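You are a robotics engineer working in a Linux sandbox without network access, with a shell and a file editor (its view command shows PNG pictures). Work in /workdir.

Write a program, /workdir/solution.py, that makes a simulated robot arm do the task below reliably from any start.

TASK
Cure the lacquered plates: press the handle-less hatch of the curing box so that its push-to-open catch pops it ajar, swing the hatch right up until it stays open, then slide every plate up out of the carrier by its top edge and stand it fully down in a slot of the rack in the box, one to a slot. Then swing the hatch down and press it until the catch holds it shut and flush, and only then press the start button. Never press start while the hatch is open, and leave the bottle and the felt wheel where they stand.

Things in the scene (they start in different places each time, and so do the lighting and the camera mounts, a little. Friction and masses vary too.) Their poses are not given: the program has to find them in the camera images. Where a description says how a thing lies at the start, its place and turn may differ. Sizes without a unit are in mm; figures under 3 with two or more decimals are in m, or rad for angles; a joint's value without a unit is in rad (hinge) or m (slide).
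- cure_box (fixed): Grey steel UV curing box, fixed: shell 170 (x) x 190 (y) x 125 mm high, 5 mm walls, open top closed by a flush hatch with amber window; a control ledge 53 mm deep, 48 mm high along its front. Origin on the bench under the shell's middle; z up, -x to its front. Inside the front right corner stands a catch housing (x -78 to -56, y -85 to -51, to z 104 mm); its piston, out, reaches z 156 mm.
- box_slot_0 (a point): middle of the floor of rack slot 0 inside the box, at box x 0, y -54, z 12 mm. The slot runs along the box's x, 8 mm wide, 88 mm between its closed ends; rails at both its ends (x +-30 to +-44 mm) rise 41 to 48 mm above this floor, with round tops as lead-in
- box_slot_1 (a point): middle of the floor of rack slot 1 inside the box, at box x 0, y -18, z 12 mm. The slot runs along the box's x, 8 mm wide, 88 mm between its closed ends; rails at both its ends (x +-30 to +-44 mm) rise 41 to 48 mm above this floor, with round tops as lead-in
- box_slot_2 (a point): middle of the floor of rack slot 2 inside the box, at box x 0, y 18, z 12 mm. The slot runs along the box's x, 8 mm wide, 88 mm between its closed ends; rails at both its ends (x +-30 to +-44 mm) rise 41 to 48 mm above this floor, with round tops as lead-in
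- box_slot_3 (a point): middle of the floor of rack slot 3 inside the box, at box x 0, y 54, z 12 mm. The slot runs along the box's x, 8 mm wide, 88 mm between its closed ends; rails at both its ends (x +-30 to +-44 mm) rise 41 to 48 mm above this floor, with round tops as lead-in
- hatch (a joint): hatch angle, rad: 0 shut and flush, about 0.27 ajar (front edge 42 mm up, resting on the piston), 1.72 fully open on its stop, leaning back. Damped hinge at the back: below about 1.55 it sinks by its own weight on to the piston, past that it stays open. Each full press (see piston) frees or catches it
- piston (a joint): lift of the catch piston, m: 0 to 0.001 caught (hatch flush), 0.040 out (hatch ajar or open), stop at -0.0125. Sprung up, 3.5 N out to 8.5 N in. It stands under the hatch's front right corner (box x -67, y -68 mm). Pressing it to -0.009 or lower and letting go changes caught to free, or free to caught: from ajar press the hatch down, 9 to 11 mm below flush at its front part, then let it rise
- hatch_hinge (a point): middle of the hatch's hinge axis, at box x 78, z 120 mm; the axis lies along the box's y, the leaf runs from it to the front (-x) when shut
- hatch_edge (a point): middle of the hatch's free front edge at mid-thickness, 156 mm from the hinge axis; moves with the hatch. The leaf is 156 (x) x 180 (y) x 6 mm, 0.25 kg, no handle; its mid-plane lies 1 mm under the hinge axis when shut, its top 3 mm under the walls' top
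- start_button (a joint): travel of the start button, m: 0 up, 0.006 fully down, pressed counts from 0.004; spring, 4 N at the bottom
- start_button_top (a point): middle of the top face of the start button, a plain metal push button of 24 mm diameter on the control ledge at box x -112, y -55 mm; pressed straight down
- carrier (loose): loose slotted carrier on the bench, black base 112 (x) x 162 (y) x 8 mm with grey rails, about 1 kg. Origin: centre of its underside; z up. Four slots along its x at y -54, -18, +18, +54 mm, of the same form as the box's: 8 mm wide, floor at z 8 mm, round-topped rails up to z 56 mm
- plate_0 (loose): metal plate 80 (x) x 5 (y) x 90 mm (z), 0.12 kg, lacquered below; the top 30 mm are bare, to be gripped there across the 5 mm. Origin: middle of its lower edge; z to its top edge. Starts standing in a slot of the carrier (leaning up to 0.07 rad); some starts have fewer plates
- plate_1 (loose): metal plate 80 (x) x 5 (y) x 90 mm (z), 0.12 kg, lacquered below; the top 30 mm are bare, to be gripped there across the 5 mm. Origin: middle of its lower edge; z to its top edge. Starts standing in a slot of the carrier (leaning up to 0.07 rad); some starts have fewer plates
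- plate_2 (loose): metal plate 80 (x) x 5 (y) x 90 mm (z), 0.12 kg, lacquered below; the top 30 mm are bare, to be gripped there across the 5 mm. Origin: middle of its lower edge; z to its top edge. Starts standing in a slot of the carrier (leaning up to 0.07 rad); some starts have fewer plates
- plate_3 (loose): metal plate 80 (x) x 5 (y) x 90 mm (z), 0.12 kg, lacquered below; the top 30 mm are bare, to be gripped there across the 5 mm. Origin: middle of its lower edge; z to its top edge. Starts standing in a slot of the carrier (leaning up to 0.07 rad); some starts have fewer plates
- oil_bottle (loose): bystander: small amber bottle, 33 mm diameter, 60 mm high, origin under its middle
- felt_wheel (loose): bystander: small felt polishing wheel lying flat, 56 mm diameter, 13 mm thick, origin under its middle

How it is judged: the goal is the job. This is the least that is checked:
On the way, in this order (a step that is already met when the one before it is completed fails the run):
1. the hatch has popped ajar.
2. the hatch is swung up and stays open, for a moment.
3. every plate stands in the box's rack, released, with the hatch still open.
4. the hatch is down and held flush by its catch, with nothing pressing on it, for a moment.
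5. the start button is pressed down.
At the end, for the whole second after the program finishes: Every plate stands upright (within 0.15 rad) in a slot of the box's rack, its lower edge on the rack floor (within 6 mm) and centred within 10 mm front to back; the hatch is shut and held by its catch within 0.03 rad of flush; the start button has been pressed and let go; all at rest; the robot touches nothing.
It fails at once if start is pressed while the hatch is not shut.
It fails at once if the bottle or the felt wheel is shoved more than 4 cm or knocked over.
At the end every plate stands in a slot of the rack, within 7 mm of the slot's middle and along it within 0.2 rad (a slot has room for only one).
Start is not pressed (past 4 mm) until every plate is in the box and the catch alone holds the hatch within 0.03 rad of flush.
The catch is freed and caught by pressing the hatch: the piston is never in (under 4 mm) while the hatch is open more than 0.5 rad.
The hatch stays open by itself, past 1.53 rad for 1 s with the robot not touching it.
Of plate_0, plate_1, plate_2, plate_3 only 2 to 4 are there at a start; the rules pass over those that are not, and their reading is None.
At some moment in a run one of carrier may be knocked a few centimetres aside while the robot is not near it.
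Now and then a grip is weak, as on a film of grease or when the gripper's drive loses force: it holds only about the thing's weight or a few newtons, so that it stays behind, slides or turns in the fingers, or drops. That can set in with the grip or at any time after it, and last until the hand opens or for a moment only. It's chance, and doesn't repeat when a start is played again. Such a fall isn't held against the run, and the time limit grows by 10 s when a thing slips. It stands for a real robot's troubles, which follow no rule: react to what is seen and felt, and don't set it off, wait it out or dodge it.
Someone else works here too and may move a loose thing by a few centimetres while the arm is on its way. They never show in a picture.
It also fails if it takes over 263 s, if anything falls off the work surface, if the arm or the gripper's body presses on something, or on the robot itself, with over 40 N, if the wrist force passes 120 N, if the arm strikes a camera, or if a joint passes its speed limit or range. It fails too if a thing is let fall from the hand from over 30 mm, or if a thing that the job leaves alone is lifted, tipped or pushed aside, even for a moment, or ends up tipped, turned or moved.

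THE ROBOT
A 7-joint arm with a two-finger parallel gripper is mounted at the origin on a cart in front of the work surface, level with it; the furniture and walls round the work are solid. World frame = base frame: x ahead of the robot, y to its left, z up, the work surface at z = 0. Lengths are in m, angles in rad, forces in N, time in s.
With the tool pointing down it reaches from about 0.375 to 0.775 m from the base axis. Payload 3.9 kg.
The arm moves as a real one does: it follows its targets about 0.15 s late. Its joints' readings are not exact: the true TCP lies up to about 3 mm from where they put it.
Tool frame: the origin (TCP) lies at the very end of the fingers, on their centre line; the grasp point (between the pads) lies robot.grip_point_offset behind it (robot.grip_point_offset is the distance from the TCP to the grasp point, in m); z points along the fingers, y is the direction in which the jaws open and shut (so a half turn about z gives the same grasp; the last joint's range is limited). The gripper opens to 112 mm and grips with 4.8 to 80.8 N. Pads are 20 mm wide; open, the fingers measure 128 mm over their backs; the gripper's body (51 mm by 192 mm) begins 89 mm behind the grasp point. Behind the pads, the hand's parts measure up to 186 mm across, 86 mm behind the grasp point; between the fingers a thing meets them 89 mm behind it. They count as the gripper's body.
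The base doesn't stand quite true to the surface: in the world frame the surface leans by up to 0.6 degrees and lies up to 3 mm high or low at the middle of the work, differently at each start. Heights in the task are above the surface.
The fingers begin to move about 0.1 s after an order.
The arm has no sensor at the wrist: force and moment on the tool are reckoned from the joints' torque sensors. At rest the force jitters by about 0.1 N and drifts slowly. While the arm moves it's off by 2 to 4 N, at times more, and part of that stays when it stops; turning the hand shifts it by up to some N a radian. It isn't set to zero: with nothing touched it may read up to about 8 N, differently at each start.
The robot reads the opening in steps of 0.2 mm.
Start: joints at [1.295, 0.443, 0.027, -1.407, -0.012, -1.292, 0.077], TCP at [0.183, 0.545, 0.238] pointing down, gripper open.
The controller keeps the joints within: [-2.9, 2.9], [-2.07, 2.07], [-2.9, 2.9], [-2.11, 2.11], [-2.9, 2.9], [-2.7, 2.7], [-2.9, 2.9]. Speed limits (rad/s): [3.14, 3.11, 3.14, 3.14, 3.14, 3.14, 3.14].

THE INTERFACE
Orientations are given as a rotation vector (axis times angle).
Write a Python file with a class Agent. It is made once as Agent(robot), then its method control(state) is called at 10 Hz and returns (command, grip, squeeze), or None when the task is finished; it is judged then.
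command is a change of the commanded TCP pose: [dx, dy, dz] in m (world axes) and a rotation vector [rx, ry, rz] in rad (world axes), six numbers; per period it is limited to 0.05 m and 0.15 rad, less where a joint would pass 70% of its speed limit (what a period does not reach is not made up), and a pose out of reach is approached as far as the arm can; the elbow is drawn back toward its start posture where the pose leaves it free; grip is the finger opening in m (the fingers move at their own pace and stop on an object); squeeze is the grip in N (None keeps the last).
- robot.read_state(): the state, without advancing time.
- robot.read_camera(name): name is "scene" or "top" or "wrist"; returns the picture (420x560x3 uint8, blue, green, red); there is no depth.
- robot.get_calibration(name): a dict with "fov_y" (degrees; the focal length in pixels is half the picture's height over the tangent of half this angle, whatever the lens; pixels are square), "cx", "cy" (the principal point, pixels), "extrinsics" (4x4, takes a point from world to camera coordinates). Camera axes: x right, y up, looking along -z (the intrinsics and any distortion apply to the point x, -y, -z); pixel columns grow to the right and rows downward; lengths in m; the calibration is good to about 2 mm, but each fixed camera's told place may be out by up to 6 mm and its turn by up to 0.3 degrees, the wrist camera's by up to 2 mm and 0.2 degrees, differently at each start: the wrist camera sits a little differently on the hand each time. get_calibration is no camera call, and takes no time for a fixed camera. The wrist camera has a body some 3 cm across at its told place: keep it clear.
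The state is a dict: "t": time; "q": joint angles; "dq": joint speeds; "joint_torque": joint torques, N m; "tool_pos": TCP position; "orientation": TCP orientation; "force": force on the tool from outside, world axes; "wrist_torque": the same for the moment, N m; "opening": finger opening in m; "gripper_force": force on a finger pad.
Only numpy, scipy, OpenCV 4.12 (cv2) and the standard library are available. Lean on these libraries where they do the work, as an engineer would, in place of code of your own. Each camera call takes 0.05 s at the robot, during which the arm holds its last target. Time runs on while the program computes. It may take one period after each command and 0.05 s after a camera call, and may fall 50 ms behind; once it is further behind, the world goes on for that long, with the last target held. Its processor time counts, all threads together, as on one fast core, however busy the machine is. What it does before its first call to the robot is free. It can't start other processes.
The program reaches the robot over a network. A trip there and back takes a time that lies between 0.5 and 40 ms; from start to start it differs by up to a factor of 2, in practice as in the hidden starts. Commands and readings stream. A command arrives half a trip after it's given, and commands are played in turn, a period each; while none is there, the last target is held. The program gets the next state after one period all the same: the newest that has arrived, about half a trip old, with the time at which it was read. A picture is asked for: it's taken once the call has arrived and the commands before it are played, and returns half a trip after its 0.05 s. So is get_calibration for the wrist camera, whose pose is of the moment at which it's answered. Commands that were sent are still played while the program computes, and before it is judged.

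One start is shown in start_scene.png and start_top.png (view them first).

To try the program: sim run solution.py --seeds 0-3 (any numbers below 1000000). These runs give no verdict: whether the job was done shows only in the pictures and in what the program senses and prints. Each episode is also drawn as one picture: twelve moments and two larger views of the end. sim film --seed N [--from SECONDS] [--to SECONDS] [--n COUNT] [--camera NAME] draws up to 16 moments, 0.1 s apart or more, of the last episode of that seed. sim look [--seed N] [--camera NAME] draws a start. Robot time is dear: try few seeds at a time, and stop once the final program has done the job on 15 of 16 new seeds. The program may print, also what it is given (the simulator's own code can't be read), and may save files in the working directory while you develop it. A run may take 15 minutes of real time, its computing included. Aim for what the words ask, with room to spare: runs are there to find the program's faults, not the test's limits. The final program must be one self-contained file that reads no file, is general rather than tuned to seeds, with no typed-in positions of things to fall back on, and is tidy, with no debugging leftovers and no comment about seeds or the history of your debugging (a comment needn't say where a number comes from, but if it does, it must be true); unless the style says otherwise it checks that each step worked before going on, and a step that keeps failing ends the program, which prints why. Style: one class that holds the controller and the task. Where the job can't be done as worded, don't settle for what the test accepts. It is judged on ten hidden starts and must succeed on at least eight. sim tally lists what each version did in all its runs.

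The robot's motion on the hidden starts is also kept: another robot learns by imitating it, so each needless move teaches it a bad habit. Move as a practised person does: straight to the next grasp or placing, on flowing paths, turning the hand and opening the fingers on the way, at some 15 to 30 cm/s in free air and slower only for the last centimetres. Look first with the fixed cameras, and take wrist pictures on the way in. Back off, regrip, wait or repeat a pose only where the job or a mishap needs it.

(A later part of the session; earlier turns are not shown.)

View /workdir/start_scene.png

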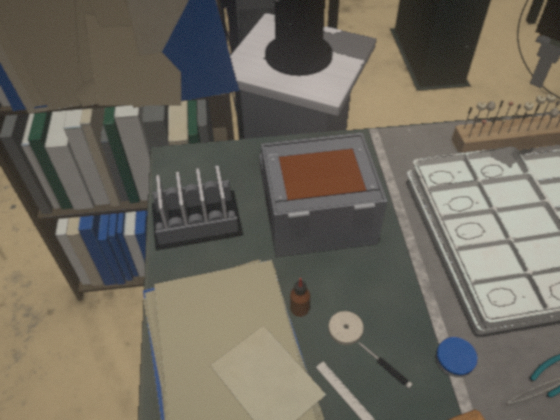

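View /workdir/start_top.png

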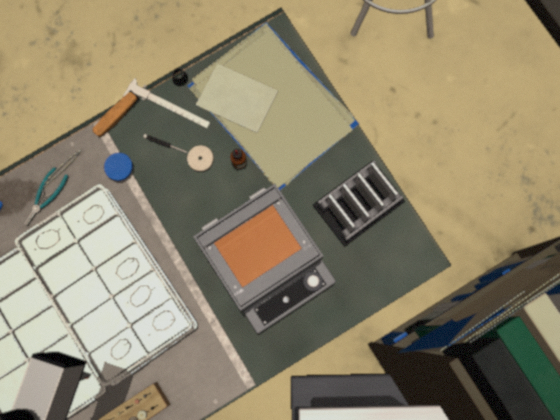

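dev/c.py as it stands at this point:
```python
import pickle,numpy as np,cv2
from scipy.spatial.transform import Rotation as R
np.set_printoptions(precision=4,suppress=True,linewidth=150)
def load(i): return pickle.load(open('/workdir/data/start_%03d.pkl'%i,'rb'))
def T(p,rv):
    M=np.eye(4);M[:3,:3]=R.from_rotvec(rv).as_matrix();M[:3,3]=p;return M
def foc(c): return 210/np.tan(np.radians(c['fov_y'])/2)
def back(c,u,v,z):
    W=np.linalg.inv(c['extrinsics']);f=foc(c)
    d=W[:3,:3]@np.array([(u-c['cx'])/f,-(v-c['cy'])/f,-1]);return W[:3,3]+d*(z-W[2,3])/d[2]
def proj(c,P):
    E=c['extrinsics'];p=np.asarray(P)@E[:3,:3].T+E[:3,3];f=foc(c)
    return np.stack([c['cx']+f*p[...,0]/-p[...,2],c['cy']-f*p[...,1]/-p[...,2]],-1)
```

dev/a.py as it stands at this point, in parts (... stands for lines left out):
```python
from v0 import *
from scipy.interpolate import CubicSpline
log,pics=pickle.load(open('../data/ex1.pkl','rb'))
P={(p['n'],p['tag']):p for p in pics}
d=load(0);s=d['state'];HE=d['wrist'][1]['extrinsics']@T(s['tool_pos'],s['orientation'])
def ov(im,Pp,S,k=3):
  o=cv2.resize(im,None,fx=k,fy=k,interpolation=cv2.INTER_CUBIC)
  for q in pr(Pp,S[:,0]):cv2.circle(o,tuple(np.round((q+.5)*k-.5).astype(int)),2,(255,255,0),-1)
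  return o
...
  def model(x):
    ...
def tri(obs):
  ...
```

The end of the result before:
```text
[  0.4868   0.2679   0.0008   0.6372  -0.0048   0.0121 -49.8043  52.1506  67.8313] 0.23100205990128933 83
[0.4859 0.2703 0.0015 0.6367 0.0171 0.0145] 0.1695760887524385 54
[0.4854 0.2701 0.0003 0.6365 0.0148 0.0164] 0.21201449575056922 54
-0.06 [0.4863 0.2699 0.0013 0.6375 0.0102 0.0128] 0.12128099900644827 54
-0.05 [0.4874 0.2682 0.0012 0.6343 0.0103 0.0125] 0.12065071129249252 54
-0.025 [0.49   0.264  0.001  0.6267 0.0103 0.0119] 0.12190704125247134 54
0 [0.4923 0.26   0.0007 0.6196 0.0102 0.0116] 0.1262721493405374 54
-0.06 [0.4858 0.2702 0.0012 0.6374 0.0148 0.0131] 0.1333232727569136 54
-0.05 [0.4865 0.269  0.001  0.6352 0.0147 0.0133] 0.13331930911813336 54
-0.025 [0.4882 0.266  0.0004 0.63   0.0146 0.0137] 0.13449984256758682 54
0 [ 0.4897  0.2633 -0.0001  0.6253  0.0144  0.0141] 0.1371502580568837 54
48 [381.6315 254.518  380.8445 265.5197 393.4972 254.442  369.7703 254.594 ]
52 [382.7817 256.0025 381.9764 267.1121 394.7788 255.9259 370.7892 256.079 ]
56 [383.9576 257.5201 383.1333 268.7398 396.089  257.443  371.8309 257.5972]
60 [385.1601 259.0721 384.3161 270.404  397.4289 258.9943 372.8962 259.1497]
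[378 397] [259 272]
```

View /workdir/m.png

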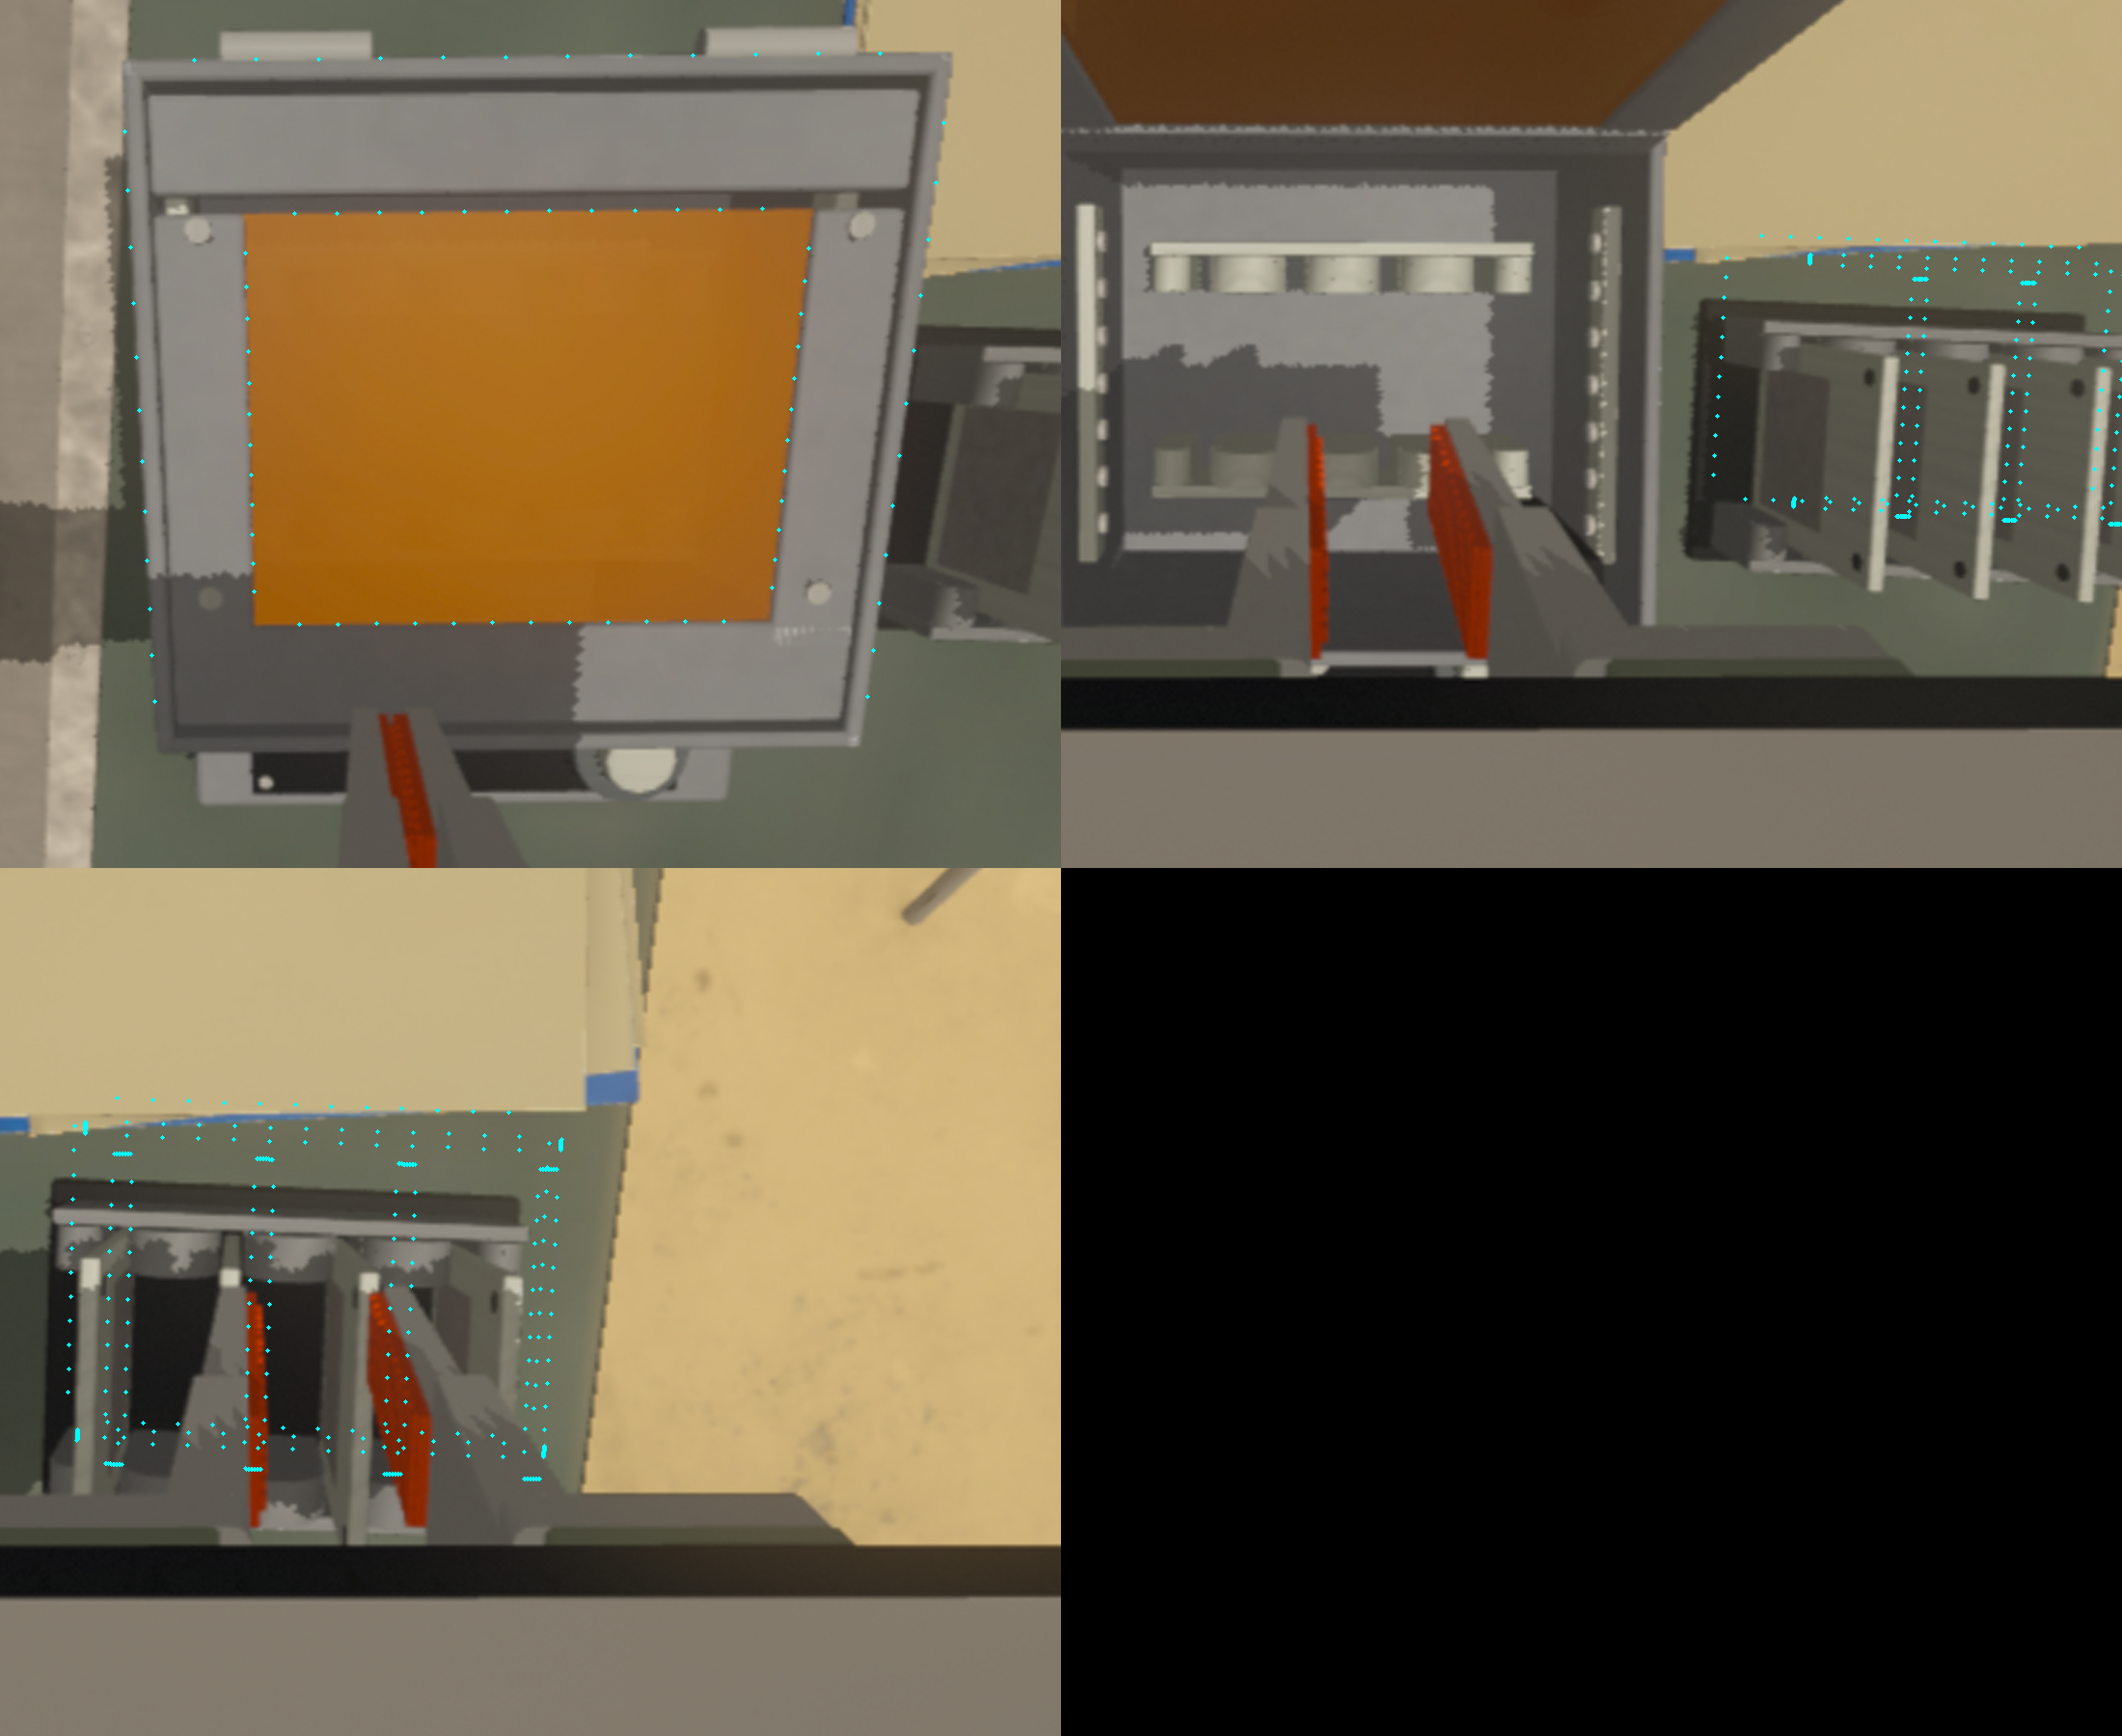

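```bash
cd /workdir; cat > solution.py <<'E'
"""Cure the lacquered plates: open the box, load the plates, shut it, press start.

Lengths are in mm and angles in rad, except at the robot's interface.
A frame (of the box or the carrier) is [x, y, z, yaw].
A hand pose is [x, y, z, yaw, side, lean]: the TCP, its heading, and two tilts from
pointing straight down (side: hand out to the left; lean: hand back to the robot).
"""
from collections import namedtuple
from itertools import product

import cv2
import numpy as np
from scipy.ndimage import map_coordinates
from scipy.optimize import least_squares
from scipy.spatial.transform import Rotation

PERIOD = 0.1
TRIES = 3

# The box, the carrier and the plates, each in its own frame.
SLOTS = (-54.0, -18.0, 18.0, 54.0)
HINGE_X, HINGE_Z = 78.0, 120.0
HATCH_TOP = 122.0
WINDOW = (-50.0, 52.0, -68.0, 68.0)
BUTTON = (-112.0, -55.0, 62.0)
RACK_FLOOR, CARRIER_FLOOR = 12.0, 8.0
RAIL_HEIGHT = 48.0
PLATE_HEIGHT = 90.0

# How the hand does the job.
LEAN = 0.2          # keeps the wrist camera clear of the open hatch
HOOK_TILT = 1.1     # lets the fingertips pass under the side of the ajar hatch
PRESS_X = -60.0
GRIP_DEPTH = 24.0
JAWS_OPEN = 22.0
SQUEEZE = 30.0

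View = namedtuple("View", "image matrix eye blind")


class Failure(Exception):
    """A step of the job keeps failing."""


# ---------------------------------------------------------------- geometry

def rigid(position, rotation):
    matrix = np.eye(4)
    matrix[:3, :3] = rotation.as_matrix()
    matrix[:3, 3] = position
    return matrix


def placement(frame):
    return rigid(frame[:3], Rotation.from_rotvec([0.0, 0.0, frame[3]]))


def to_world(frame, points):
    matrix = placement(frame)
    return np.asarray(points, float) @ matrix[:3, :3].T + matrix[:3, 3]


def to_local(frame, points):
    matrix = placement(frame)
    return (np.asarray(points, float) - matrix[:3, 3]) @ matrix[:3, :3]


def hand_at(frame, x, y, z, side=0.0, lean=0.0):
    return np.r_[to_world(frame, [x, y, z]), frame[3], side, lean]


def hand_rotation(pose):
    return Rotation.from_euler("ZXY", pose[3:] * [1, -1, -1]) * Rotation.from_euler("x", np.pi)


def hand_pose(state):
    rotation = Rotation.from_rotvec(state["orientation"]) * Rotation.from_euler("x", np.pi)
    return np.r_[1000 * state["tool_pos"], rotation.as_euler("ZXY") * [1, -1, -1]]


def on_hatch(angle, radius, height):
    """Box x and z of a point `radius` along the leaf and `height` above the hinge axis."""
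    cos, sin = np.cos(angle), np.sin(angle)
    return HINGE_X - radius * cos + height * sin, HINGE_Z + radius * sin + height * cos


def facing_away(position, yaw):
    """Of the headings yaw and yaw + pi, the one that points away from the robot."""
    bearing = np.arctan2(position[1], position[0])
    return bearing + (yaw - bearing + np.pi / 2) % np.pi - np.pi / 2


# ---------------------------------------------------------------- pictures

def make_view(image, calibration, world_to_camera, blind=None):
    focal = image.shape[0] / 2 / np.tan(np.radians(calibration["fov_y"]) / 2)
    lens = np.array([[focal, 0, -calibration["cx"]], [0, -focal, -calibration["cy"]], [0, 0, -1]])
    if blind is None:
        blind = np.zeros(image.shape[:2], bool)
    return View(image, lens @ world_to_camera[:3], np.linalg.inv(world_to_camera)[:3, 3], blind)


def extrinsics(calibration):
    matrix = np.array(calibration["extrinsics"], float)
    matrix[:3, 3] *= 1000
    return matrix


def project(view, points):
    pixels = points @ view.matrix[:, :3].T + view.matrix[:, 3]
    return pixels[..., :2] / pixels[..., 2:]


def plane_to_picture(view, frame, z):
    """Homography from x, y in the frame's plane at height z to pixels."""
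    matrix = view.matrix @ placement(frame)
    return np.column_stack([matrix[:, 0], matrix[:, 1], z * matrix[:, 2] + matrix[:, 3]])


def sample(field, pixels):
    return map_coordinates(field, [pixels[..., 1], pixels[..., 0]], order=1, cval=np.nan)


def brightness(view):
    grey = cv2.cvtColor(view.image, cv2.COLOR_BGR2GRAY).astype(np.float32) + 8
    return np.where(view.blind, np.float32(np.nan), grey)


def redness(view, against):
    """Red against the blue (0) or green (1) channel: 1 for grey, up to 2, whatever the light."""
    colour = view.image.astype(np.float32) + 4
    ratio = 2 * colour[..., 2] / (colour[..., 2] + colour[..., against])
    return np.where(view.blind, np.float32(np.nan), ratio)


def hand_outline(view, opening):
    """The pixels that the hand covers, in a view whose world is the tool frame."""
    half = opening / 2
    parts = [((-26, 26), (-150, 150), (-150, -98))]
    for sign in (-1, 1):
        parts += [((-11, 11), (sign * half, sign * (half + 10)), (-60, 0)),
                  ((-14, 14), (sign * half, sign * (half + 14)), (-98, -45)),
                  ((-22, 22), (sign * half, sign * (half + 42)), (-100, -92))]
    mask = np.zeros(view.image.shape[:2], np.uint8)
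    for part in parts:
        corners = project(view, np.array(list(product(*part)), float))
        cv2.fillConvexPoly(mask, cv2.convexHull(np.round(corners).astype(np.int32)), 1)
    return mask > 0


# ---------------------------------------------------------------- fitting edges

def edge(start, end, outward, count):
    """Samples of a straight edge: rows of (point, point along it, point on its dim side)."""
    start, end = np.array(start, float), np.array(end, float)
    points = start + np.linspace(0.08, 0.92, count)[:, None] * (end - start)
    along = (end - start) / np.linalg.norm(end - start)
    return np.stack([points, points + along, points + outward], axis=1)


def rectangle(x0, x1, y0, y1, z, along_x, along_y):
    """Edge samples of a bright level rectangle."""
    return np.concatenate([edge((x0, y0, z), (x1, y0, z), (0, -1, 0), along_x),
                           edge((x0, y1, z), (x1, y1, z), (0, 1, 0), along_x),
                           edge((x0, y0, z), (x0, y1, z), (-1, 0, 0), along_y),
                           edge((x1, y0, z), (x1, y1, z), (1, 0, 0), along_y)])


def unhidden(points, eye, blocks):
    """Which points the eye sees past the blocks, each given as (low corner, high corner)."""
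    rays = (eye - points)[:, None, None, :] + 1e-9
    crossings = (np.array(blocks, float)[None] - points[:, None, None, :]) / rays
    enter, leave = crossings.min(axis=2).max(axis=2), crossings.max(axis=2).min(axis=2)
    return ~((enter < leave) & (leave > 0.02)).any(axis=1)


def find_edges(view, field, edges, reach):
    """The strongest fall of the field across each edge sample: pixel, normal, found."""
    pixels = project(view, edges)
    normals = (pixels[:, 1] - pixels[:, 0])[:, ::-1] * [1, -1]
    normals *= np.sign(((pixels[:, 2] - pixels[:, 0]) * normals).sum(axis=1))[:, None]
    normals /= np.linalg.norm(normals, axis=1)[:, None] + 1e-9
    steps = np.arange(-reach - 1, reach + 1.1, 0.5)
    profile = sample(field, pixels[:, :1] + steps[:, None] * normals[:, None])
    fall = np.nan_to_num(profile[:, :-4] - profile[:, 4:])
    rows, best = np.arange(len(edges)), fall.argmax(axis=1)
    peak = fall[rows, best]
    near = abs(np.arange(fall.shape[1]) - best[:, None]) <= 4
    weights = np.clip(fall - peak[:, None] / 2, 0, None) * near + 1e-9
    offset = weights @ steps[2:-2] / weights.sum(axis=1)
    found = (peak > 0.1 * profile[rows, best + 2]) & (best > 0) & (best < fall.shape[1] - 1)
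    found &= np.isfinite(profile[:, int(2 * reach) - 1:int(2 * reach) + 6]).all(axis=1)
    return pixels[:, 0] + offset[:, None] * normals, normals, found


def fit_edges(view, field, model, guess, spread, reaches):
    """Fit model(parameters) -> edge samples in the world; also counts the samples that agree."""
    guess, spread = np.array(guess, float), np.array(spread, float)
    values = guess
    for reach in reaches:
        pixels, normals, found = find_edges(view, field, model(values), reach)

        def misfit(trial):
            gaps = ((project(view, model(trial)[:, 0]) - pixels) * normals).sum(axis=1)
            return np.r_[gaps[found], 0.5 * (trial - guess) / spread]

        result = least_squares(misfit, values, x_scale=spread, loss="cauchy",
                               f_scale=0.2 * reach, max_nfev=8, ftol=1e-3)
        values = result.x
    return values, int((abs(result.fun[:found.sum()]) < 1).sum())


# ---------------------------------------------------------------- finding things

def camera_shift(view, opening):
    """Sideways error of the wrist camera's told place, from the red finger pads."""
    edges = []
    for sign in (-1, 1):
        face, back = sign * opening / 2, sign * (opening / 2 + 2.5)
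        edges += [edge((10, back, -3), (10, back, -45), (0, sign, 0), 12),
                  edge((10, face, 0), (-10, face, 0), (0, 0, 1), 8)]
    edges = np.concatenate(edges)
    shift, agreed = fit_edges(view, redness(view, 1), lambda offset: edges + offset,
                              np.zeros(3), (3, 3, 4), (8, 4, 2))
    return shift[1] if agreed > 20 else 0.0


def fit_box(view, guess, z_spread, reaches):
    """The frame of the shut box from the edges of its amber window, or None."""
    edges = rectangle(*WINDOW, HATCH_TOP, 14, 14)
    frame, agreed = fit_edges(view, redness(view, 0), lambda f: to_world(f, edges),
                              guess, (30, 30, z_spread, 0.2), reaches)
    return frame if agreed > 0.6 * len(edges) else None


def find_box(view):
    """The frame of the shut box, from the amber patch that has the window's size, or None."""
    hsv = cv2.cvtColor(cv2.GaussianBlur(view.image, (3, 3), 0), cv2.COLOR_BGR2HSV)
    mask = cv2.inRange(hsv, (5, 105, 40), (18, 255, 255))
    mask = cv2.morphologyEx(mask, cv2.MORPH_OPEN, np.ones((5, 5), np.uint8))
    to_plane = np.linalg.inv(plane_to_picture(view, np.zeros(4), HATCH_TOP))
    size = np.array([WINDOW[1] - WINDOW[0], WINDOW[3] - WINDOW[2]])
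    for contour in cv2.findContours(mask, cv2.RETR_EXTERNAL, cv2.CHAIN_APPROX_SIMPLE)[0]:
        outline = cv2.perspectiveTransform(contour.astype(np.float32), to_plane)
        middle, sides, degrees = cv2.minAreaRect(outline)
        if abs(np.sort(sides) - size).max() < 20:
            yaw = facing_away(middle, np.radians(degrees + 90 * (sides[0] > sides[1])))
            frame = fit_box(view, [*middle, 0, yaw], 0.01, (6, 3))
            if frame is not None:
                return frame
    return None


def hatch_angle(view, box):
    """The angle at which the window's outline best encloses the amber in the picture."""
    edges = rectangle(*WINDOW, HATCH_TOP, 12, 12)
    outward = 3 * (edges[:, 2] - edges[:, 0])
    points = np.stack([edges[:, 0] - outward, edges[:, 0] + outward])
    angles = np.arange(-0.04, 1.8, 0.02)
    x, z = on_hatch(angles[:, None, None], HINGE_X - points[..., 0], HATCH_TOP - HINGE_Z)
    swung = np.stack(np.broadcast_arrays(x, points[..., 1], z), axis=-1)
    amber = np.nan_to_num(sample(redness(view, 0), project(view, to_world(box, swung))), nan=1)
    return angles[(amber[:, 0] - amber[:, 1]).mean(axis=1).argmax()]


def fit_rack(view, box):
    """The box's frame refined on the end walls and rails of its rack."""
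    top = RACK_FLOOR + RAIL_HEIGHT
    edges = []
    for sign in (-1, 1):
        edges += [edge((sign * 48, -70, top), (sign * 48, 70, top), (sign, 0, 0), 24)]
        edges += [edge((sign * 44, s * 70, top), (sign * 48, s * 70, top), (0, s, 0), 2) for s in (-1, 1)]
    for y, sign in product(SLOTS, (-1, 1)):
        edges += [edge((31, y + 4 * sign, top - 13), (42, y + 4 * sign, top - 13), (0, -sign, 0), 4)]
    edges = np.concatenate(edges)
    frame, agreed = fit_edges(view, brightness(view), lambda f: to_world(f, edges),
                              box, (1, 1, 0.01, 0.005), (4, 2))
    return frame if agreed > 25 else box


def plates_seen(view, frame, floor):
    """For each slot, how well a plate's bright top edge stands out there (NaN if out of sight)."""
    x, y = np.meshgrid(np.arange(-34.0, 35, 2), np.arange(-13.0, 14), indexing="ij")
    field = np.log(brightness(view))
    scores = []
    for slot in SLOTS:
        points = np.stack([x, y + slot, np.full_like(x, floor + PLATE_HEIGHT)], axis=-1)
        patch = sample(field, project(view, to_world(frame, points)))
        ridge = np.minimum(patch[:, 5:-5] - patch[:, :-10], patch[:, 5:-5] - patch[:, 10:])
        seen = np.isfinite(ridge).sum(axis=0)
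        score = np.nansum(np.clip(ridge, 0, 0.3), axis=0) / np.maximum(seen, 20) / 0.3
        scores.append(score.max() if seen[4:-4].min() >= 15 else np.nan)
    return np.array(scores)


def search_carrier(view, centre, reach, turns, cell):
    """The carrier's rough frame near `centre`: dark base, bright end walls and plate tops."""
    field = np.log(brightness(view))
    half = round((reach + 100) / cell)
    grid = np.array([[cell, 0, -half * cell], [0, cell, -half * cell], [0, 0, 1]])
    span = round(reach / cell)

    def cells(length):
        return round(length / cell)

    def flatten(frame, z):
        return cv2.warpPerspective(field, plane_to_picture(view, frame, z) @ grid, (2 * half + 1,) * 2,
                                   flags=cv2.INTER_LINEAR | cv2.WARP_INVERSE_MAP, borderValue=np.nan)

    def step(plane, axis, distance):
        return np.roll(plane, -cells(distance), axis) - np.roll(plane, cells(distance), axis)

    def ridge(plane, axis):
        return plane - np.maximum(np.roll(plane, cells(6), axis), np.roll(plane, -cells(6), axis))

    def along(response, axis, length):
        response = np.nan_to_num(np.clip(response / 0.3, 0, 1), nan=0.3)
        return cv2.blur(response, (1, cells(length)) if axis == 0 else (cells(length), 1))

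    def at(response, x, y):
        row, column = half + cells(y), half + cells(x)
        return response[row - span:row + span + 1, column - span:column + span + 1]

    best_score, best = -np.inf, None
    for turn in turns:
        frame = centre + np.array([0, 0, 0, turn])
        base, walls, tops = (flatten(frame, z) for z in (5, CARRIER_FLOOR + RAIL_HEIGHT,
                                                         CARRIER_FLOOR + PLATE_HEIGHT))
        bars = cv2.dilate(along(ridge(tops, 0), 1, 80), np.ones((2 * cells(3) + 1, 1), np.uint8))
        strips = along(ridge(walls, 1), 0, 140)
        score = sum(0.7 * at(bars, 0, y) for y in SLOTS)
        for sign in (-1, 1):
            score = score + at(strips, 46 * sign, 0)
            score += at(along(step(base, 1, 4 * sign), 0, 162), 56 * sign, 0)
            score += at(along(step(base, 0, 4 * sign), 1, 112), 0, 81 * sign)
        _, peak, _, (column, row) = cv2.minMaxLoc(score)
        if peak > best_score:
            position = to_world(frame, [(column - span) * cell, (row - span) * cell, 0])
            best_score, best = peak, np.r_[position, facing_away(position, frame[3])]
    return best, best_score


def fit_carrier(view, guess, filled):
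    """The carrier's frame, and for each filled slot how far its plate stands along it."""
    eye = to_local(guess, view.eye)
    wall, top = CARRIER_FLOOR + RAIL_HEIGHT, CARRIER_FLOOR + PLATE_HEIGHT
    blocks = [((-41, SLOTS[i] - 4, 0), (41, SLOTS[i] + 4, top - 1)) for i in filled]
    parts = []
    for sign in (-1, 1):
        blocks.append(((30 * sign, -71, 0), (49 * sign, 71, wall - 1)))
        z = 1 if sign * eye[0] > 56 else CARRIER_FLOOR
        parts.append(edge((56 * sign, -81, z), (56 * sign, 81, z), (-sign, 0, 0), 16))
        z = 1 if sign * eye[1] > 81 else CARRIER_FLOOR
        parts.append(edge((-56, 81 * sign, z), (56, 81 * sign, z), (0, -sign, 0), 16))
        parts.append(edge((48 * sign, -70, wall), (48 * sign, 70, wall), (sign, 0, 0), 16))
        parts += [edge((45 * sign, 70 * s, wall), (47 * sign, 70 * s, wall), (0, s, 0), 3) for s in (-1, 1)]
    owner = np.zeros(sum(map(len, parts)), int)
    for number, slot in enumerate(filled, 1):
        parts.append(rectangle(-40, 40, SLOTS[slot] - 2.5, SLOTS[slot] + 2.5, top, 10, 3))
        owner = np.r_[owner, np.full(len(parts[-1]), number)]
    edges = np.concatenate(parts)
    visible = unhidden(edges[:, 0], eye, blocks)
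    edges, owner = edges[visible], owner[visible]

    def model(values):
        shifts = np.zeros((len(filled) + 1, 3))
        shifts[1:, :2] = values[4:].reshape(-1, 2)
        return to_world(values[:4], edges + shifts[owner, None])

    values, agreed = fit_edges(view, brightness(view), model, np.r_[guess, np.zeros(2 * len(filled))],
                               np.r_[5, 5, 1, 0.05, np.full(2 * len(filled), 2.5)], (7, 4, 2))
    return values[:4], dict(zip(filled, values[4::2])), agreed


# ---------------------------------------------------------------- the job

class Agent:
    """The task is a generator that yields once per control period.

    Motion is a sum of smooth strokes; a stroke begun before the last has ended rounds
    the corner between them, and a new sighting just adds a small correcting stroke.
    """

    def __init__(self, robot):
        self.robot = robot
        self.state = robot.read_state()
        self.target = hand_pose(self.state)
        self.goal = self.target.copy()
        self.strokes = []
        self.grip = 1000 * self.state["opening"]
        self.lens = self.tool_to_camera = None
        self.box = self.scene_box = self.carrier = None
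        self.waiting = []       # carrier slots that hold a plate
        self.loaded = []        # box slots that hold a plate
        self.job = self.cure_plates()

    def control(self, state):
        self.state = state
        try:
            next(self.job)
        except StopIteration:
            return None
        except Failure as reason:
            print(f"Stopped: {reason}")
            return None
        change = sum((stroke.pop(0) for stroke in self.strokes), np.zeros(6))
        self.strokes = [stroke for stroke in self.strokes if stroke]
        turn = hand_rotation(self.target + change) * hand_rotation(self.target).inv()
        self.target = self.target + change
        return np.r_[change[:3] / 1000, turn.as_rotvec()], self.grip / 1000, SQUEEZE

    # ------------------------------------------------------------ moving

    def follow(self, path, duration):
        """Add a stroke along path(0..1), which is taken to start at the present goal."""
        phase = np.linspace(0, 1, max(round(duration / PERIOD), 1) + 1)
        steps = np.diff([path(u) for u in phase * phase * (3 - 2 * phase)], axis=0)
        self.strokes.append(list(steps))
        self.goal = self.goal + steps.sum(axis=0)

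    def move(self, pose, duration=None):
        """Add a straight stroke to the pose, by default at the pace for free air."""
        change = pose - self.goal
        if duration is None:
            duration = max(0.35 + np.linalg.norm(change[:3]) / 260, 0.3 + np.linalg.norm(change[3:]))
        self.follow(lambda u: u * change, duration)

    def rise(self, height, duration=None):
        self.move(self.goal + [0, 0, height, 0, 0, 0], duration)

    def halt(self):
        self.strokes = []
        self.goal = self.target.copy()

    def until(self, left=0.0, stop=None):
        """Run until `left` seconds of the strokes remain; True if stop() cut them short."""
        while max(map(len, self.strokes), default=0) > round(left / PERIOD):
            yield
            if stop and stop():
                self.halt()
                return True
        return False

    def wait(self, condition, timeout):
        for _ in range(round(timeout / PERIOD)):
            if condition():
                return True
            yield
        return condition()

    def feeler(self, limit):
        """A test for an upward force on the hand of `limit` N more than now."""
        zero = self.state["force"][2]
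        return lambda: self.state["force"][2] - zero > limit

    def tcp(self, frame):
        return to_local(frame, 1000 * self.state["tool_pos"])

    def creep(self, depth, stop):
        """Go on down slowly, by `depth` at most; True if stop() ended it."""
        if stop():
            return True
        step = np.array([0, 0, -1.2, 0, 0, 0])
        count = round(depth / 1.2)
        self.strokes.append([step] * count)
        self.goal = self.goal + count * step
        return (yield from self.until(0, stop)) or (yield from self.wait(stop, 0.4))

    # ------------------------------------------------------------ looking

    def look(self, name):
        calibration = self.robot.get_calibration(name)
        return make_view(self.robot.read_camera(name), calibration, extrinsics(calibration))

    def look_from_hand(self):
        before = self.robot.read_state()
        image = self.robot.read_camera("wrist")
        after = self.robot.read_state()
        elapsed = max(after["t"] - before["t"], 0.05)
        share = (elapsed - 0.05) / 2 / elapsed
        pose = (1 - share) * hand_pose(before) + share * hand_pose(after)
        blind = hand_outline(make_view(image, self.lens, self.tool_to_camera), 1000 * before["opening"])
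        world_to_tool = np.linalg.inv(rigid(pose[:3], hand_rotation(pose)))
        return make_view(image, self.lens, self.tool_to_camera @ world_to_tool, blind)

    def hatch(self):
        return hatch_angle(self.look("scene"), self.scene_box)

    def survey(self):
        """Calibrate the wrist camera on the fingers; find the box and the carrier from afar."""
        self.lens = self.robot.get_calibration("wrist")
        told = extrinsics(self.lens) @ rigid(self.target[:3], hand_rotation(self.target))
        shift = camera_shift(make_view(self.robot.read_camera("wrist"), self.lens, told), self.grip)
        self.tool_to_camera = told @ rigid([0, shift, 0], Rotation.identity())
        for _ in range(TRIES):
            top = self.look("top")
            self.box, self.scene_box = find_box(top), find_box(self.look("scene"))
            if self.box is not None and self.scene_box is not None:
                break
        else:
            raise Failure("the curing box is not to be seen")
        self.carrier, _ = search_carrier(top, self.box, 380, np.arange(0, np.pi, 0.08), 3.0)
        self.waiting = list(np.flatnonzero(plates_seen(top, self.carrier, CARRIER_FLOOR) > 0.5))
        if not self.waiting:
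            raise Failure("no carrier with plates is to be seen")

    def track_carrier(self, view):
        """Update the carrier's frame and its filled slots; returns the plates' places along them."""
        centre = np.r_[self.carrier[:2], self.box[2], self.carrier[3]]
        rough, _ = search_carrier(view, centre, 70, np.arange(-0.36, 0.37, 0.06), 2.0)
        scores = plates_seen(view, rough, CARRIER_FLOOR)
        filled = [i for i, score in enumerate(scores) if score > 0.5 or np.isnan(score) and i in self.waiting]
        frame, along, agreed = fit_carrier(view, rough, filled)
        if agreed < 30:
            return None
        self.carrier, self.waiting = frame, filled
        return along

    # ------------------------------------------------------------ the steps

    def cure_plates(self):
        self.survey()
        yield from self.open_hatch()
        yield from self.load_plates()
        yield from self.shut_hatch()
        yield from self.press_start()

    def open_hatch(self):
        self.grip = 0.0
        self.move(hand_at(self.box, PRESS_X, 45, 185))
        yield from self.until(0.3)
        self.rise(-45, 0.7)
        yield from self.until(0.3)
        self.box = fit_box(self.look_from_hand(), self.box, 5, (24, 8, 3))
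        if self.box is None:
            raise Failure("the wrist camera does not find the box")
        for _ in range(TRIES):
            self.move(hand_at(self.box, PRESS_X, 45, HATCH_TOP + 6), 0.5)
            yield from self.until(0.2)
            yield from self.press_hatch(45, self.feeler(13))
            self.move(hand_at(self.box, PRESS_X, 45, 180), 0.6)
            yield from self.until(0.3)
            self.move(hand_at(self.box, -64, 112, 180, HOOK_TILT), 1.2)
            yield from self.until(0.6)
            if self.hatch() > 0.15:
                break
            self.move(hand_at(self.box, PRESS_X, 45, 150))
            yield from self.until()
        else:
            raise Failure("the hatch does not pop ajar")
        for _ in range(TRIES):
            yield from self.swing_hatch_up()
            if self.hatch() > 1.57:
                return
            self.move(hand_at(self.box, -20, 125, 245, HOOK_TILT))
            yield from self.until(0.2)
            self.move(hand_at(self.box, -64, 112, 180, HOOK_TILT))
            yield from self.until()
            yield from self.wait(lambda: self.hatch() < 0.35, 3)
        raise Failure("the hatch does not stay open")

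    def press_hatch(self, y, on_stop):
        """Press the hatch below flush until the piston is felt on its stop."""
        self.move(hand_at(self.box, PRESS_X, y, HATCH_TOP - 8), 0.6)
        if not ((yield from self.until(0.1, on_stop)) or (yield from self.creep(10, on_stop))):
            raise Failure("the catch's stop is not felt under the hatch")

    def swing_hatch_up(self):
        """Slip the fingertips under the hatch's left side and carry it past upright."""
        def hook(u, y=81):
            x, z = on_hatch(0.24 + 1.42 * u, 137, -4)
            return hand_at(self.box, x - 10, y, z - 14, HOOK_TILT)

        yield from self.until(0.4)
        self.move(hook(0, 112), 0.7)
        yield from self.until(0.1)
        self.move(hook(0), 0.6)
        yield from self.until(0.1)
        self.follow(hook, 1.6)
        yield from self.until()
        self.move(hand_at(self.box, 10, 70, 240, HOOK_TILT - 0.1), 0.6)
        yield from self.until(0.3)

    def load_plates(self):
        count = len(self.waiting)
        for slot in reversed(range(count)):
            for _ in range(TRIES):
                hold = yield from self.pick_plate()
                if hold is not None and (yield from self.stand_plate(slot, hold)):
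                    break
            else:
                raise Failure("a plate does not get into the rack")

    def next_slot(self):
        """The filled carrier slot nearest to the box."""
        return min(self.waiting, key=lambda i: np.linalg.norm(to_world(self.carrier, [0, SLOTS[i], 0]) - self.box[:3]))

    def pick_plate(self):
        """Grip a plate; returns the TCP's place from the middle of its lower edge, or None."""
        top = CARRIER_FLOOR + PLATE_HEIGHT
        self.grip = JAWS_OPEN

        def above(z):
            return hand_at(self.carrier, 2, SLOTS[self.next_slot()], z, lean=LEAN)

        self.move(above(160))
        yield from self.until(0.4)
        self.track_carrier(self.look_from_hand())
        for _ in range(2 * TRIES):
            self.move(above(top + 22), 0.4 + np.linalg.norm((above(top + 22) - self.goal)[:3]) / 200)
            yield from self.until()
            along = self.track_carrier(self.look_from_hand())
            if along and np.linalg.norm((above(top + 22) - self.goal)[:2]) < 6:
                break
        else:
            raise Failure("the carrier is not to be seen from the hand")
        slot = self.next_slot()
        foot = np.array([along[slot], SLOTS[slot], CARRIER_FLOOR])
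        blocked = self.feeler(10)
        self.move(hand_at(self.carrier, foot[0] + 2, foot[1], top + 22, lean=LEAN), 0.3)
        self.rise(-22 - GRIP_DEPTH, 0.7)
        if (yield from self.until(0, blocked)):
            self.move(above(160))
            yield from self.until(0.2)
            return None
        yield
        self.grip = 0.0
        yield from self.wait(lambda: self.state["gripper_force"] > 0.6 * SQUEEZE, 0.8)
        self.waiting.remove(slot)
        return self.tcp(self.carrier) - foot

    def lost_plate(self):
        return self.state["opening"] < 0.003

    def stand_plate(self, slot, hold):
        """Carry the gripped plate to a slot of the rack and let go of it there."""
        def over(z):
            return hand_at(self.box, hold[0], SLOTS[slot], hold[2] + z, lean=LEAN)

        rails = RACK_FLOOR + RAIL_HEIGHT
        self.rise(142, 1.1)
        if (yield from self.until(0.4, self.lost_plate)):
            raise Failure("lost on lift")
        self.move(over(150))
        if (yield from self.until(0.3, self.lost_plate)):
            raise Failure("lost on way")
        self.move(over(rails + 18), 0.7)
        if (yield from self.until(0, self.lost_plate)):
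            raise Failure("lost over box")
        self.box = fit_rack(self.look_from_hand(), self.box)
        touched = self.feeler(7)
        self.move(over(rails + 18), 0.3)
        self.rise(-RAIL_HEIGHT - 18 + 1, 1.2)
        if not (yield from self.until(0.1, touched)):
            yield from self.creep(7, touched)
        print("placed at", self.tcp(self.box) - hold, hold)
        self.grip = JAWS_OPEN
        yield from self.wait(lambda: self.state["opening"] > 0.009, 0.6)
        self.move(hand_at(self.box, hold[0], SLOTS[slot], 160, lean=LEAN), 0.7)
        yield from self.until(0.3)
        self.loaded.append(slot)
        return True

    def shut_hatch(self):
        """Reach over the open hatch, draw it down and press it home."""
        y = -20

        def draw(u):
            x, z = on_hatch(1.8 - 1.76 * u, 140 + 8 * u, 2)
            return hand_at(self.box, x + 10, y, z)

        self.move(hand_at(self.box, 20, y, 296, lean=0.1), 0.9)
        yield from self.until(0.4)
        print("in box", plates_seen(self.look_from_hand(), self.box, RACK_FLOOR), self.loaded)
        self.grip = 0.0
        self.move(hand_at(self.box, 122, y, 296), 0.8)
        yield from self.until(0.2)
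        self.move(draw(0), 0.5)
        yield from self.until(0.1)
        on_stop = self.feeler(13)
        self.follow(draw, 2.1)
        yield from self.until(0.3)
        for _ in range(TRIES):
            yield from self.press_hatch(y, on_stop)
            self.move(hand_at(self.box, PRESS_X, y, 158), 0.5)
            yield from self.until(0.1)
            self.move(hand_at(self.box, BUTTON[0] - 2, BUTTON[1], 158), 0.6)
            yield from self.until(0.2)
            if self.hatch() < 0.05:
                return
            self.rise(25)
            yield from self.until(0.1)
            self.move(hand_at(self.box, PRESS_X, y, 180))
            yield from self.until(0.1)
            on_stop = self.feeler(13)
            self.move(draw(1), 0.8)
            yield from self.until(0.2)
        raise Failure("the catch does not hold the hatch")

    def press_start(self):
        x, y, z = BUTTON
        self.move(hand_at(self.box, x - 2, y, z + 6), 0.8)
        yield from self.until(0.1)
        bottomed = self.feeler(8)
        self.move(hand_at(self.box, x - 2, y, z - 4), 0.4)
        pressed = (yield from self.until(0.1, bottomed)) or (yield from self.creep(14, bottomed))
        print("button at", self.tcp(self.box))
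        self.rise(50)
        yield from self.until()
        yield from self.wait(lambda: self.tcp(self.box)[2] > z + 30, 0.5)
        if not pressed:
            raise Failure("the start button is not felt")
E
cat > dev/wrap.py <<'E'

import pickle as _pk, time as _tm, sys as _sys
_Base=Agent
class _Rob:
    def __init__(s,r): s.r=r; s.grip_point_offset=r.grip_point_offset
    def read_state(s): return s.r.read_state()
    def read_camera(s,n): return s.r.read_camera(n)
    def get_calibration(s,n): return s.r.get_calibration(n)
_calls=[];_now=[0]
def _spy(name):
    f=globals()[name]
    def g(*a,**k):
        t=_tm.process_time();r=f(*a,**k)
        _calls.append((name,_now[0],[tuple(x) if isinstance(x,View) else (x.copy() if hasattr(x,'copy') else x) for x in a],r,_tm.process_time()-t));return r
    globals()[name]=g
for _n in SPY: _spy(_n)
class Agent(_Base):
    def __init__(s,robot):
        s._log=[];s._views=[]
        s._id='%05d'%int(abs(robot.get_calibration('top')['extrinsics'][0,3])*1e7%1e5)
        print('id',s._id)
        super().__init__(robot)
    def _stack(s):
        g=s.job;o=[]
        while g is not None and g.gi_frame is not None:
            o.append('%s:%d'%(g.gi_code.co_name,g.gi_frame.f_lineno));g=g.gi_yieldfrom
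        return o
    def look(s,n):
        v=super().look(n);s._views.append((n,s.state['t'],tuple(v),s.state));return v
    def look_from_hand(s):
        v=super().look_from_hand();s._views.append(('wrist',s.state['t'],tuple(v),s.state));return v
    def control(s,st):
        _now[0]=st['t']
        try: r=super().control(st)
        except Exception:
            import traceback;print(traceback.format_exc());r=None
        s._log.append(dict(st,target=s.target.copy(),grip=s.grip,where=s._stack(),box=s.box,carrier=s.carrier))
        if r is None:
            _pk.dump(dict(log=s._log,views=s._views,calls=_calls,he=s.tool_to_camera,lens=s.lens),open('/workdir/data/run_%s.pkl'%s._id,'wb'))
        return r
E
cat > dev/run.sh <<'E'
#!/bin/bash
cd /workdir
(cat solution.py; echo "SPY=[n for n in 'camera_shift fit_box hatch_angle fit_rack plates_seen search_carrier fit_carrier fit_held find_lying'.split() if n in globals()]"; cat dev/wrap.py $2) > dev/dev_solution.py
sim run dev/dev_solution.py --seeds $1 | tee -a dev/runs.txt
E
chmod +x dev/run.sh
cd dev; cat > a.py <<'E'
import sys,time;sys.path.insert(0,'..')
from solution import *
from c import load
np.set_printoptions(precision=2,suppress=True,linewidth=170)
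for i in range(12):
  d=load(i);V={n:make_view(*d[n],extrinsics(d[n][1])) for n in('top','scene')}
  b=find_box(V['top']);sb=find_box(V['scene']);t=time.time()
  c,s=search_carrier(V['top'],b,380,np.arange(0,np.pi,.08),3.);t=time.time()-t
  p=hand_pose(d['state']);told=extrinsics(d['wrist'][1])@rigid(p[:3],hand_rotation(p))
  print(b,sb,c,round(s,2),plates_seen(V['top'],c,8),round(t,2),round(hatch_angle(V['scene'],sb),2),round(camera_shift(make_view(*d['wrist'],told),112),2))
import pickle
log,pics=pickle.load(open('../data/ex1.pkl','rb'))
for p in pics:
  if p['c'] is None: continue
  v=make_view(p['im'],p['c'],extrinsics(p['c']))
  if p['n']=='scene':
    if p['tag']=='start':sb=find_box(v)
    print(p['tag'],hatch_angle(v,sb))
  if p['n']=='wrist' and p['tag'] in('open','open2','carrier'):
    v=v._replace(blind=hand_outline(make_view(p['im'],p['c'],told),22))
    t=time.time();c,s=search_carrier(v,np.array([627,70,0,.6]),70,np.arange(-.36,.37,.06),2.);t1=time.time()
    print(c,s,plates_seen(v,c,8),fit_carrier(v,c,[0,1,2,3]),t1-t,time.time()-t1,fit_rack(v,np.array([487,268.5,0,.637])))
cv2.imwrite('../m.png',cv2.resize(np.where(v.blind[...,None],v.image//2+100,v.image) if 0 else pics[-3]['im']//2+(hand_outline(make_view(p['im'],pics[-3]['c'],told),22)[...,None]*np.uint8(90)),None,fx=2,fy=2))
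E
python3 a.py
```

View /workdir/m.png

```text
[486.55 275.54  -0.     0.63] [498.9  270.18  -0.     0.63] [595.69  70.17  -0.     0.6 ] 5.75 [1. 1. 1. 1.] 0.31 0.0 0.11
[473.73 270.17  -0.     0.42] [459.71 270.86   0.     0.42] [577.73  67.19  -0.     0.5 ] 4.82 [1.   0.08 1.   1.  ] 0.26 0.0 1.99
[488.29 270.19   0.     0.55] [495.11 276.34  -0.     0.55] [566.49  44.84   0.     0.45] 4.62 [1.   0.98 0.99 0.02] 0.25 0.0 1.44
[475.51 263.99  -0.     0.43] [473.37 259.07  -0.     0.44] [566.06  47.7   -0.     0.33] 5.56 [0.15 1.   1.   1.  ] 0.27 0.0 1.48
[491.08 273.47  -0.     0.48] [495.46 271.41  -0.     0.49] [547.03  39.6   -0.     0.3 ] 6.05 [1. 1. 1. 1.] 0.23 0.0 1.83
[470.86 271.89  -0.     0.44] [469.78 277.43  -0.     0.44] [561.1   59.92  -0.     0.26] 6.26 [1. 1. 1. 1.] 0.24 -0.02 1.71
[515.52 248.09   0.     0.5 ] [516.43 249.04  -0.     0.5 ] [593.9   35.32   0.     0.66] 5.04 [1.   0.03 0.99 1.  ] 0.24 0.0 2.0
[511.32 279.66   0.     0.47] [506.81 282.45  -0.     0.47] [584.94  62.17   0.     0.63] 4.87 [1.   1.   1.   0.06] 0.24 0.0 0.94
[462.24 255.65   0.     0.53] [471.15 258.54  -0.     0.53] [571.63  58.94   0.     0.53] 5.11 [1.   0.08 0.96 0.98] 0.26 0.0 0.72
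[478.01 284.78   0.     0.47] [470.47 287.05  -0.     0.47] [554.58  66.51   0.     0.29] 5.74 [0.2 1.  1.  1. ] 0.23 0.0 2.19
[482.32 244.21  -0.     0.57] [481.36 247.64  -0.     0.57] [594.22  41.92  -0.     0.47] 4.74 [1.   1.   1.   0.03] 0.22 0.0 0.12
[477.17 259.06  -0.     0.55] [484.06 259.46  -0.     0.55] [568.68  36.99  -0.     0.55] 5.24 [1. 1. 1. 1.] 0.26 0.0 2.07
start 0.0
above 0.0
ajar 0.28
side 0.26
in 0.26
arc 1.7
[580.7   91.63   0.     0.6 ] 6.118551731109619 [ nan 1.   1.   0.45] (array([583.15,  86.45,  -6.1 ,   0.61]), {0: np.float64(-1.2544409074871752), 1: np.float64(-1.3261480572534328), 2: np.float64(-0.10054906993142415), 3: np.float64(0.00031200158954361316)}, 121) 0.025462627410888672 0.019487380981445312 [486.81 268.91   0.     0.64]
open 1.7
[599.89  63.57   0.     0.6 ] 4.250548362731934 [nan nan nan  1.] (array([600.26,  60.72,  -0.12,   0.61]), {0: np.float64(-1.4858477832258672e-18), 1: np.float64(7.703719777548943e-33), 2: np.float64(7.99701543055608e-33), 3: np.float64(1.3926911790212424)}, 39) 0.02582716941833496 0.01949167251586914 [486.4  269.55   0.     0.64]
open2 1.7
[598.77  65.22   0.     0.6 ] 4.822333335876465 [nan nan nan  1.] (array([600.36,  62.16,  -1.04,   0.6 ]), {0: np.float64(-1.408698733348784), 1: np.float64(-1.7722501241630622), 2: np.float64(0.0002368266347803072), 3: np.float64(-0.5953828006826033)}, 67) 0.027083158493041992 0.024077892303466797 [487.   268.5    0.     0.64]
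carrier 1.7
```

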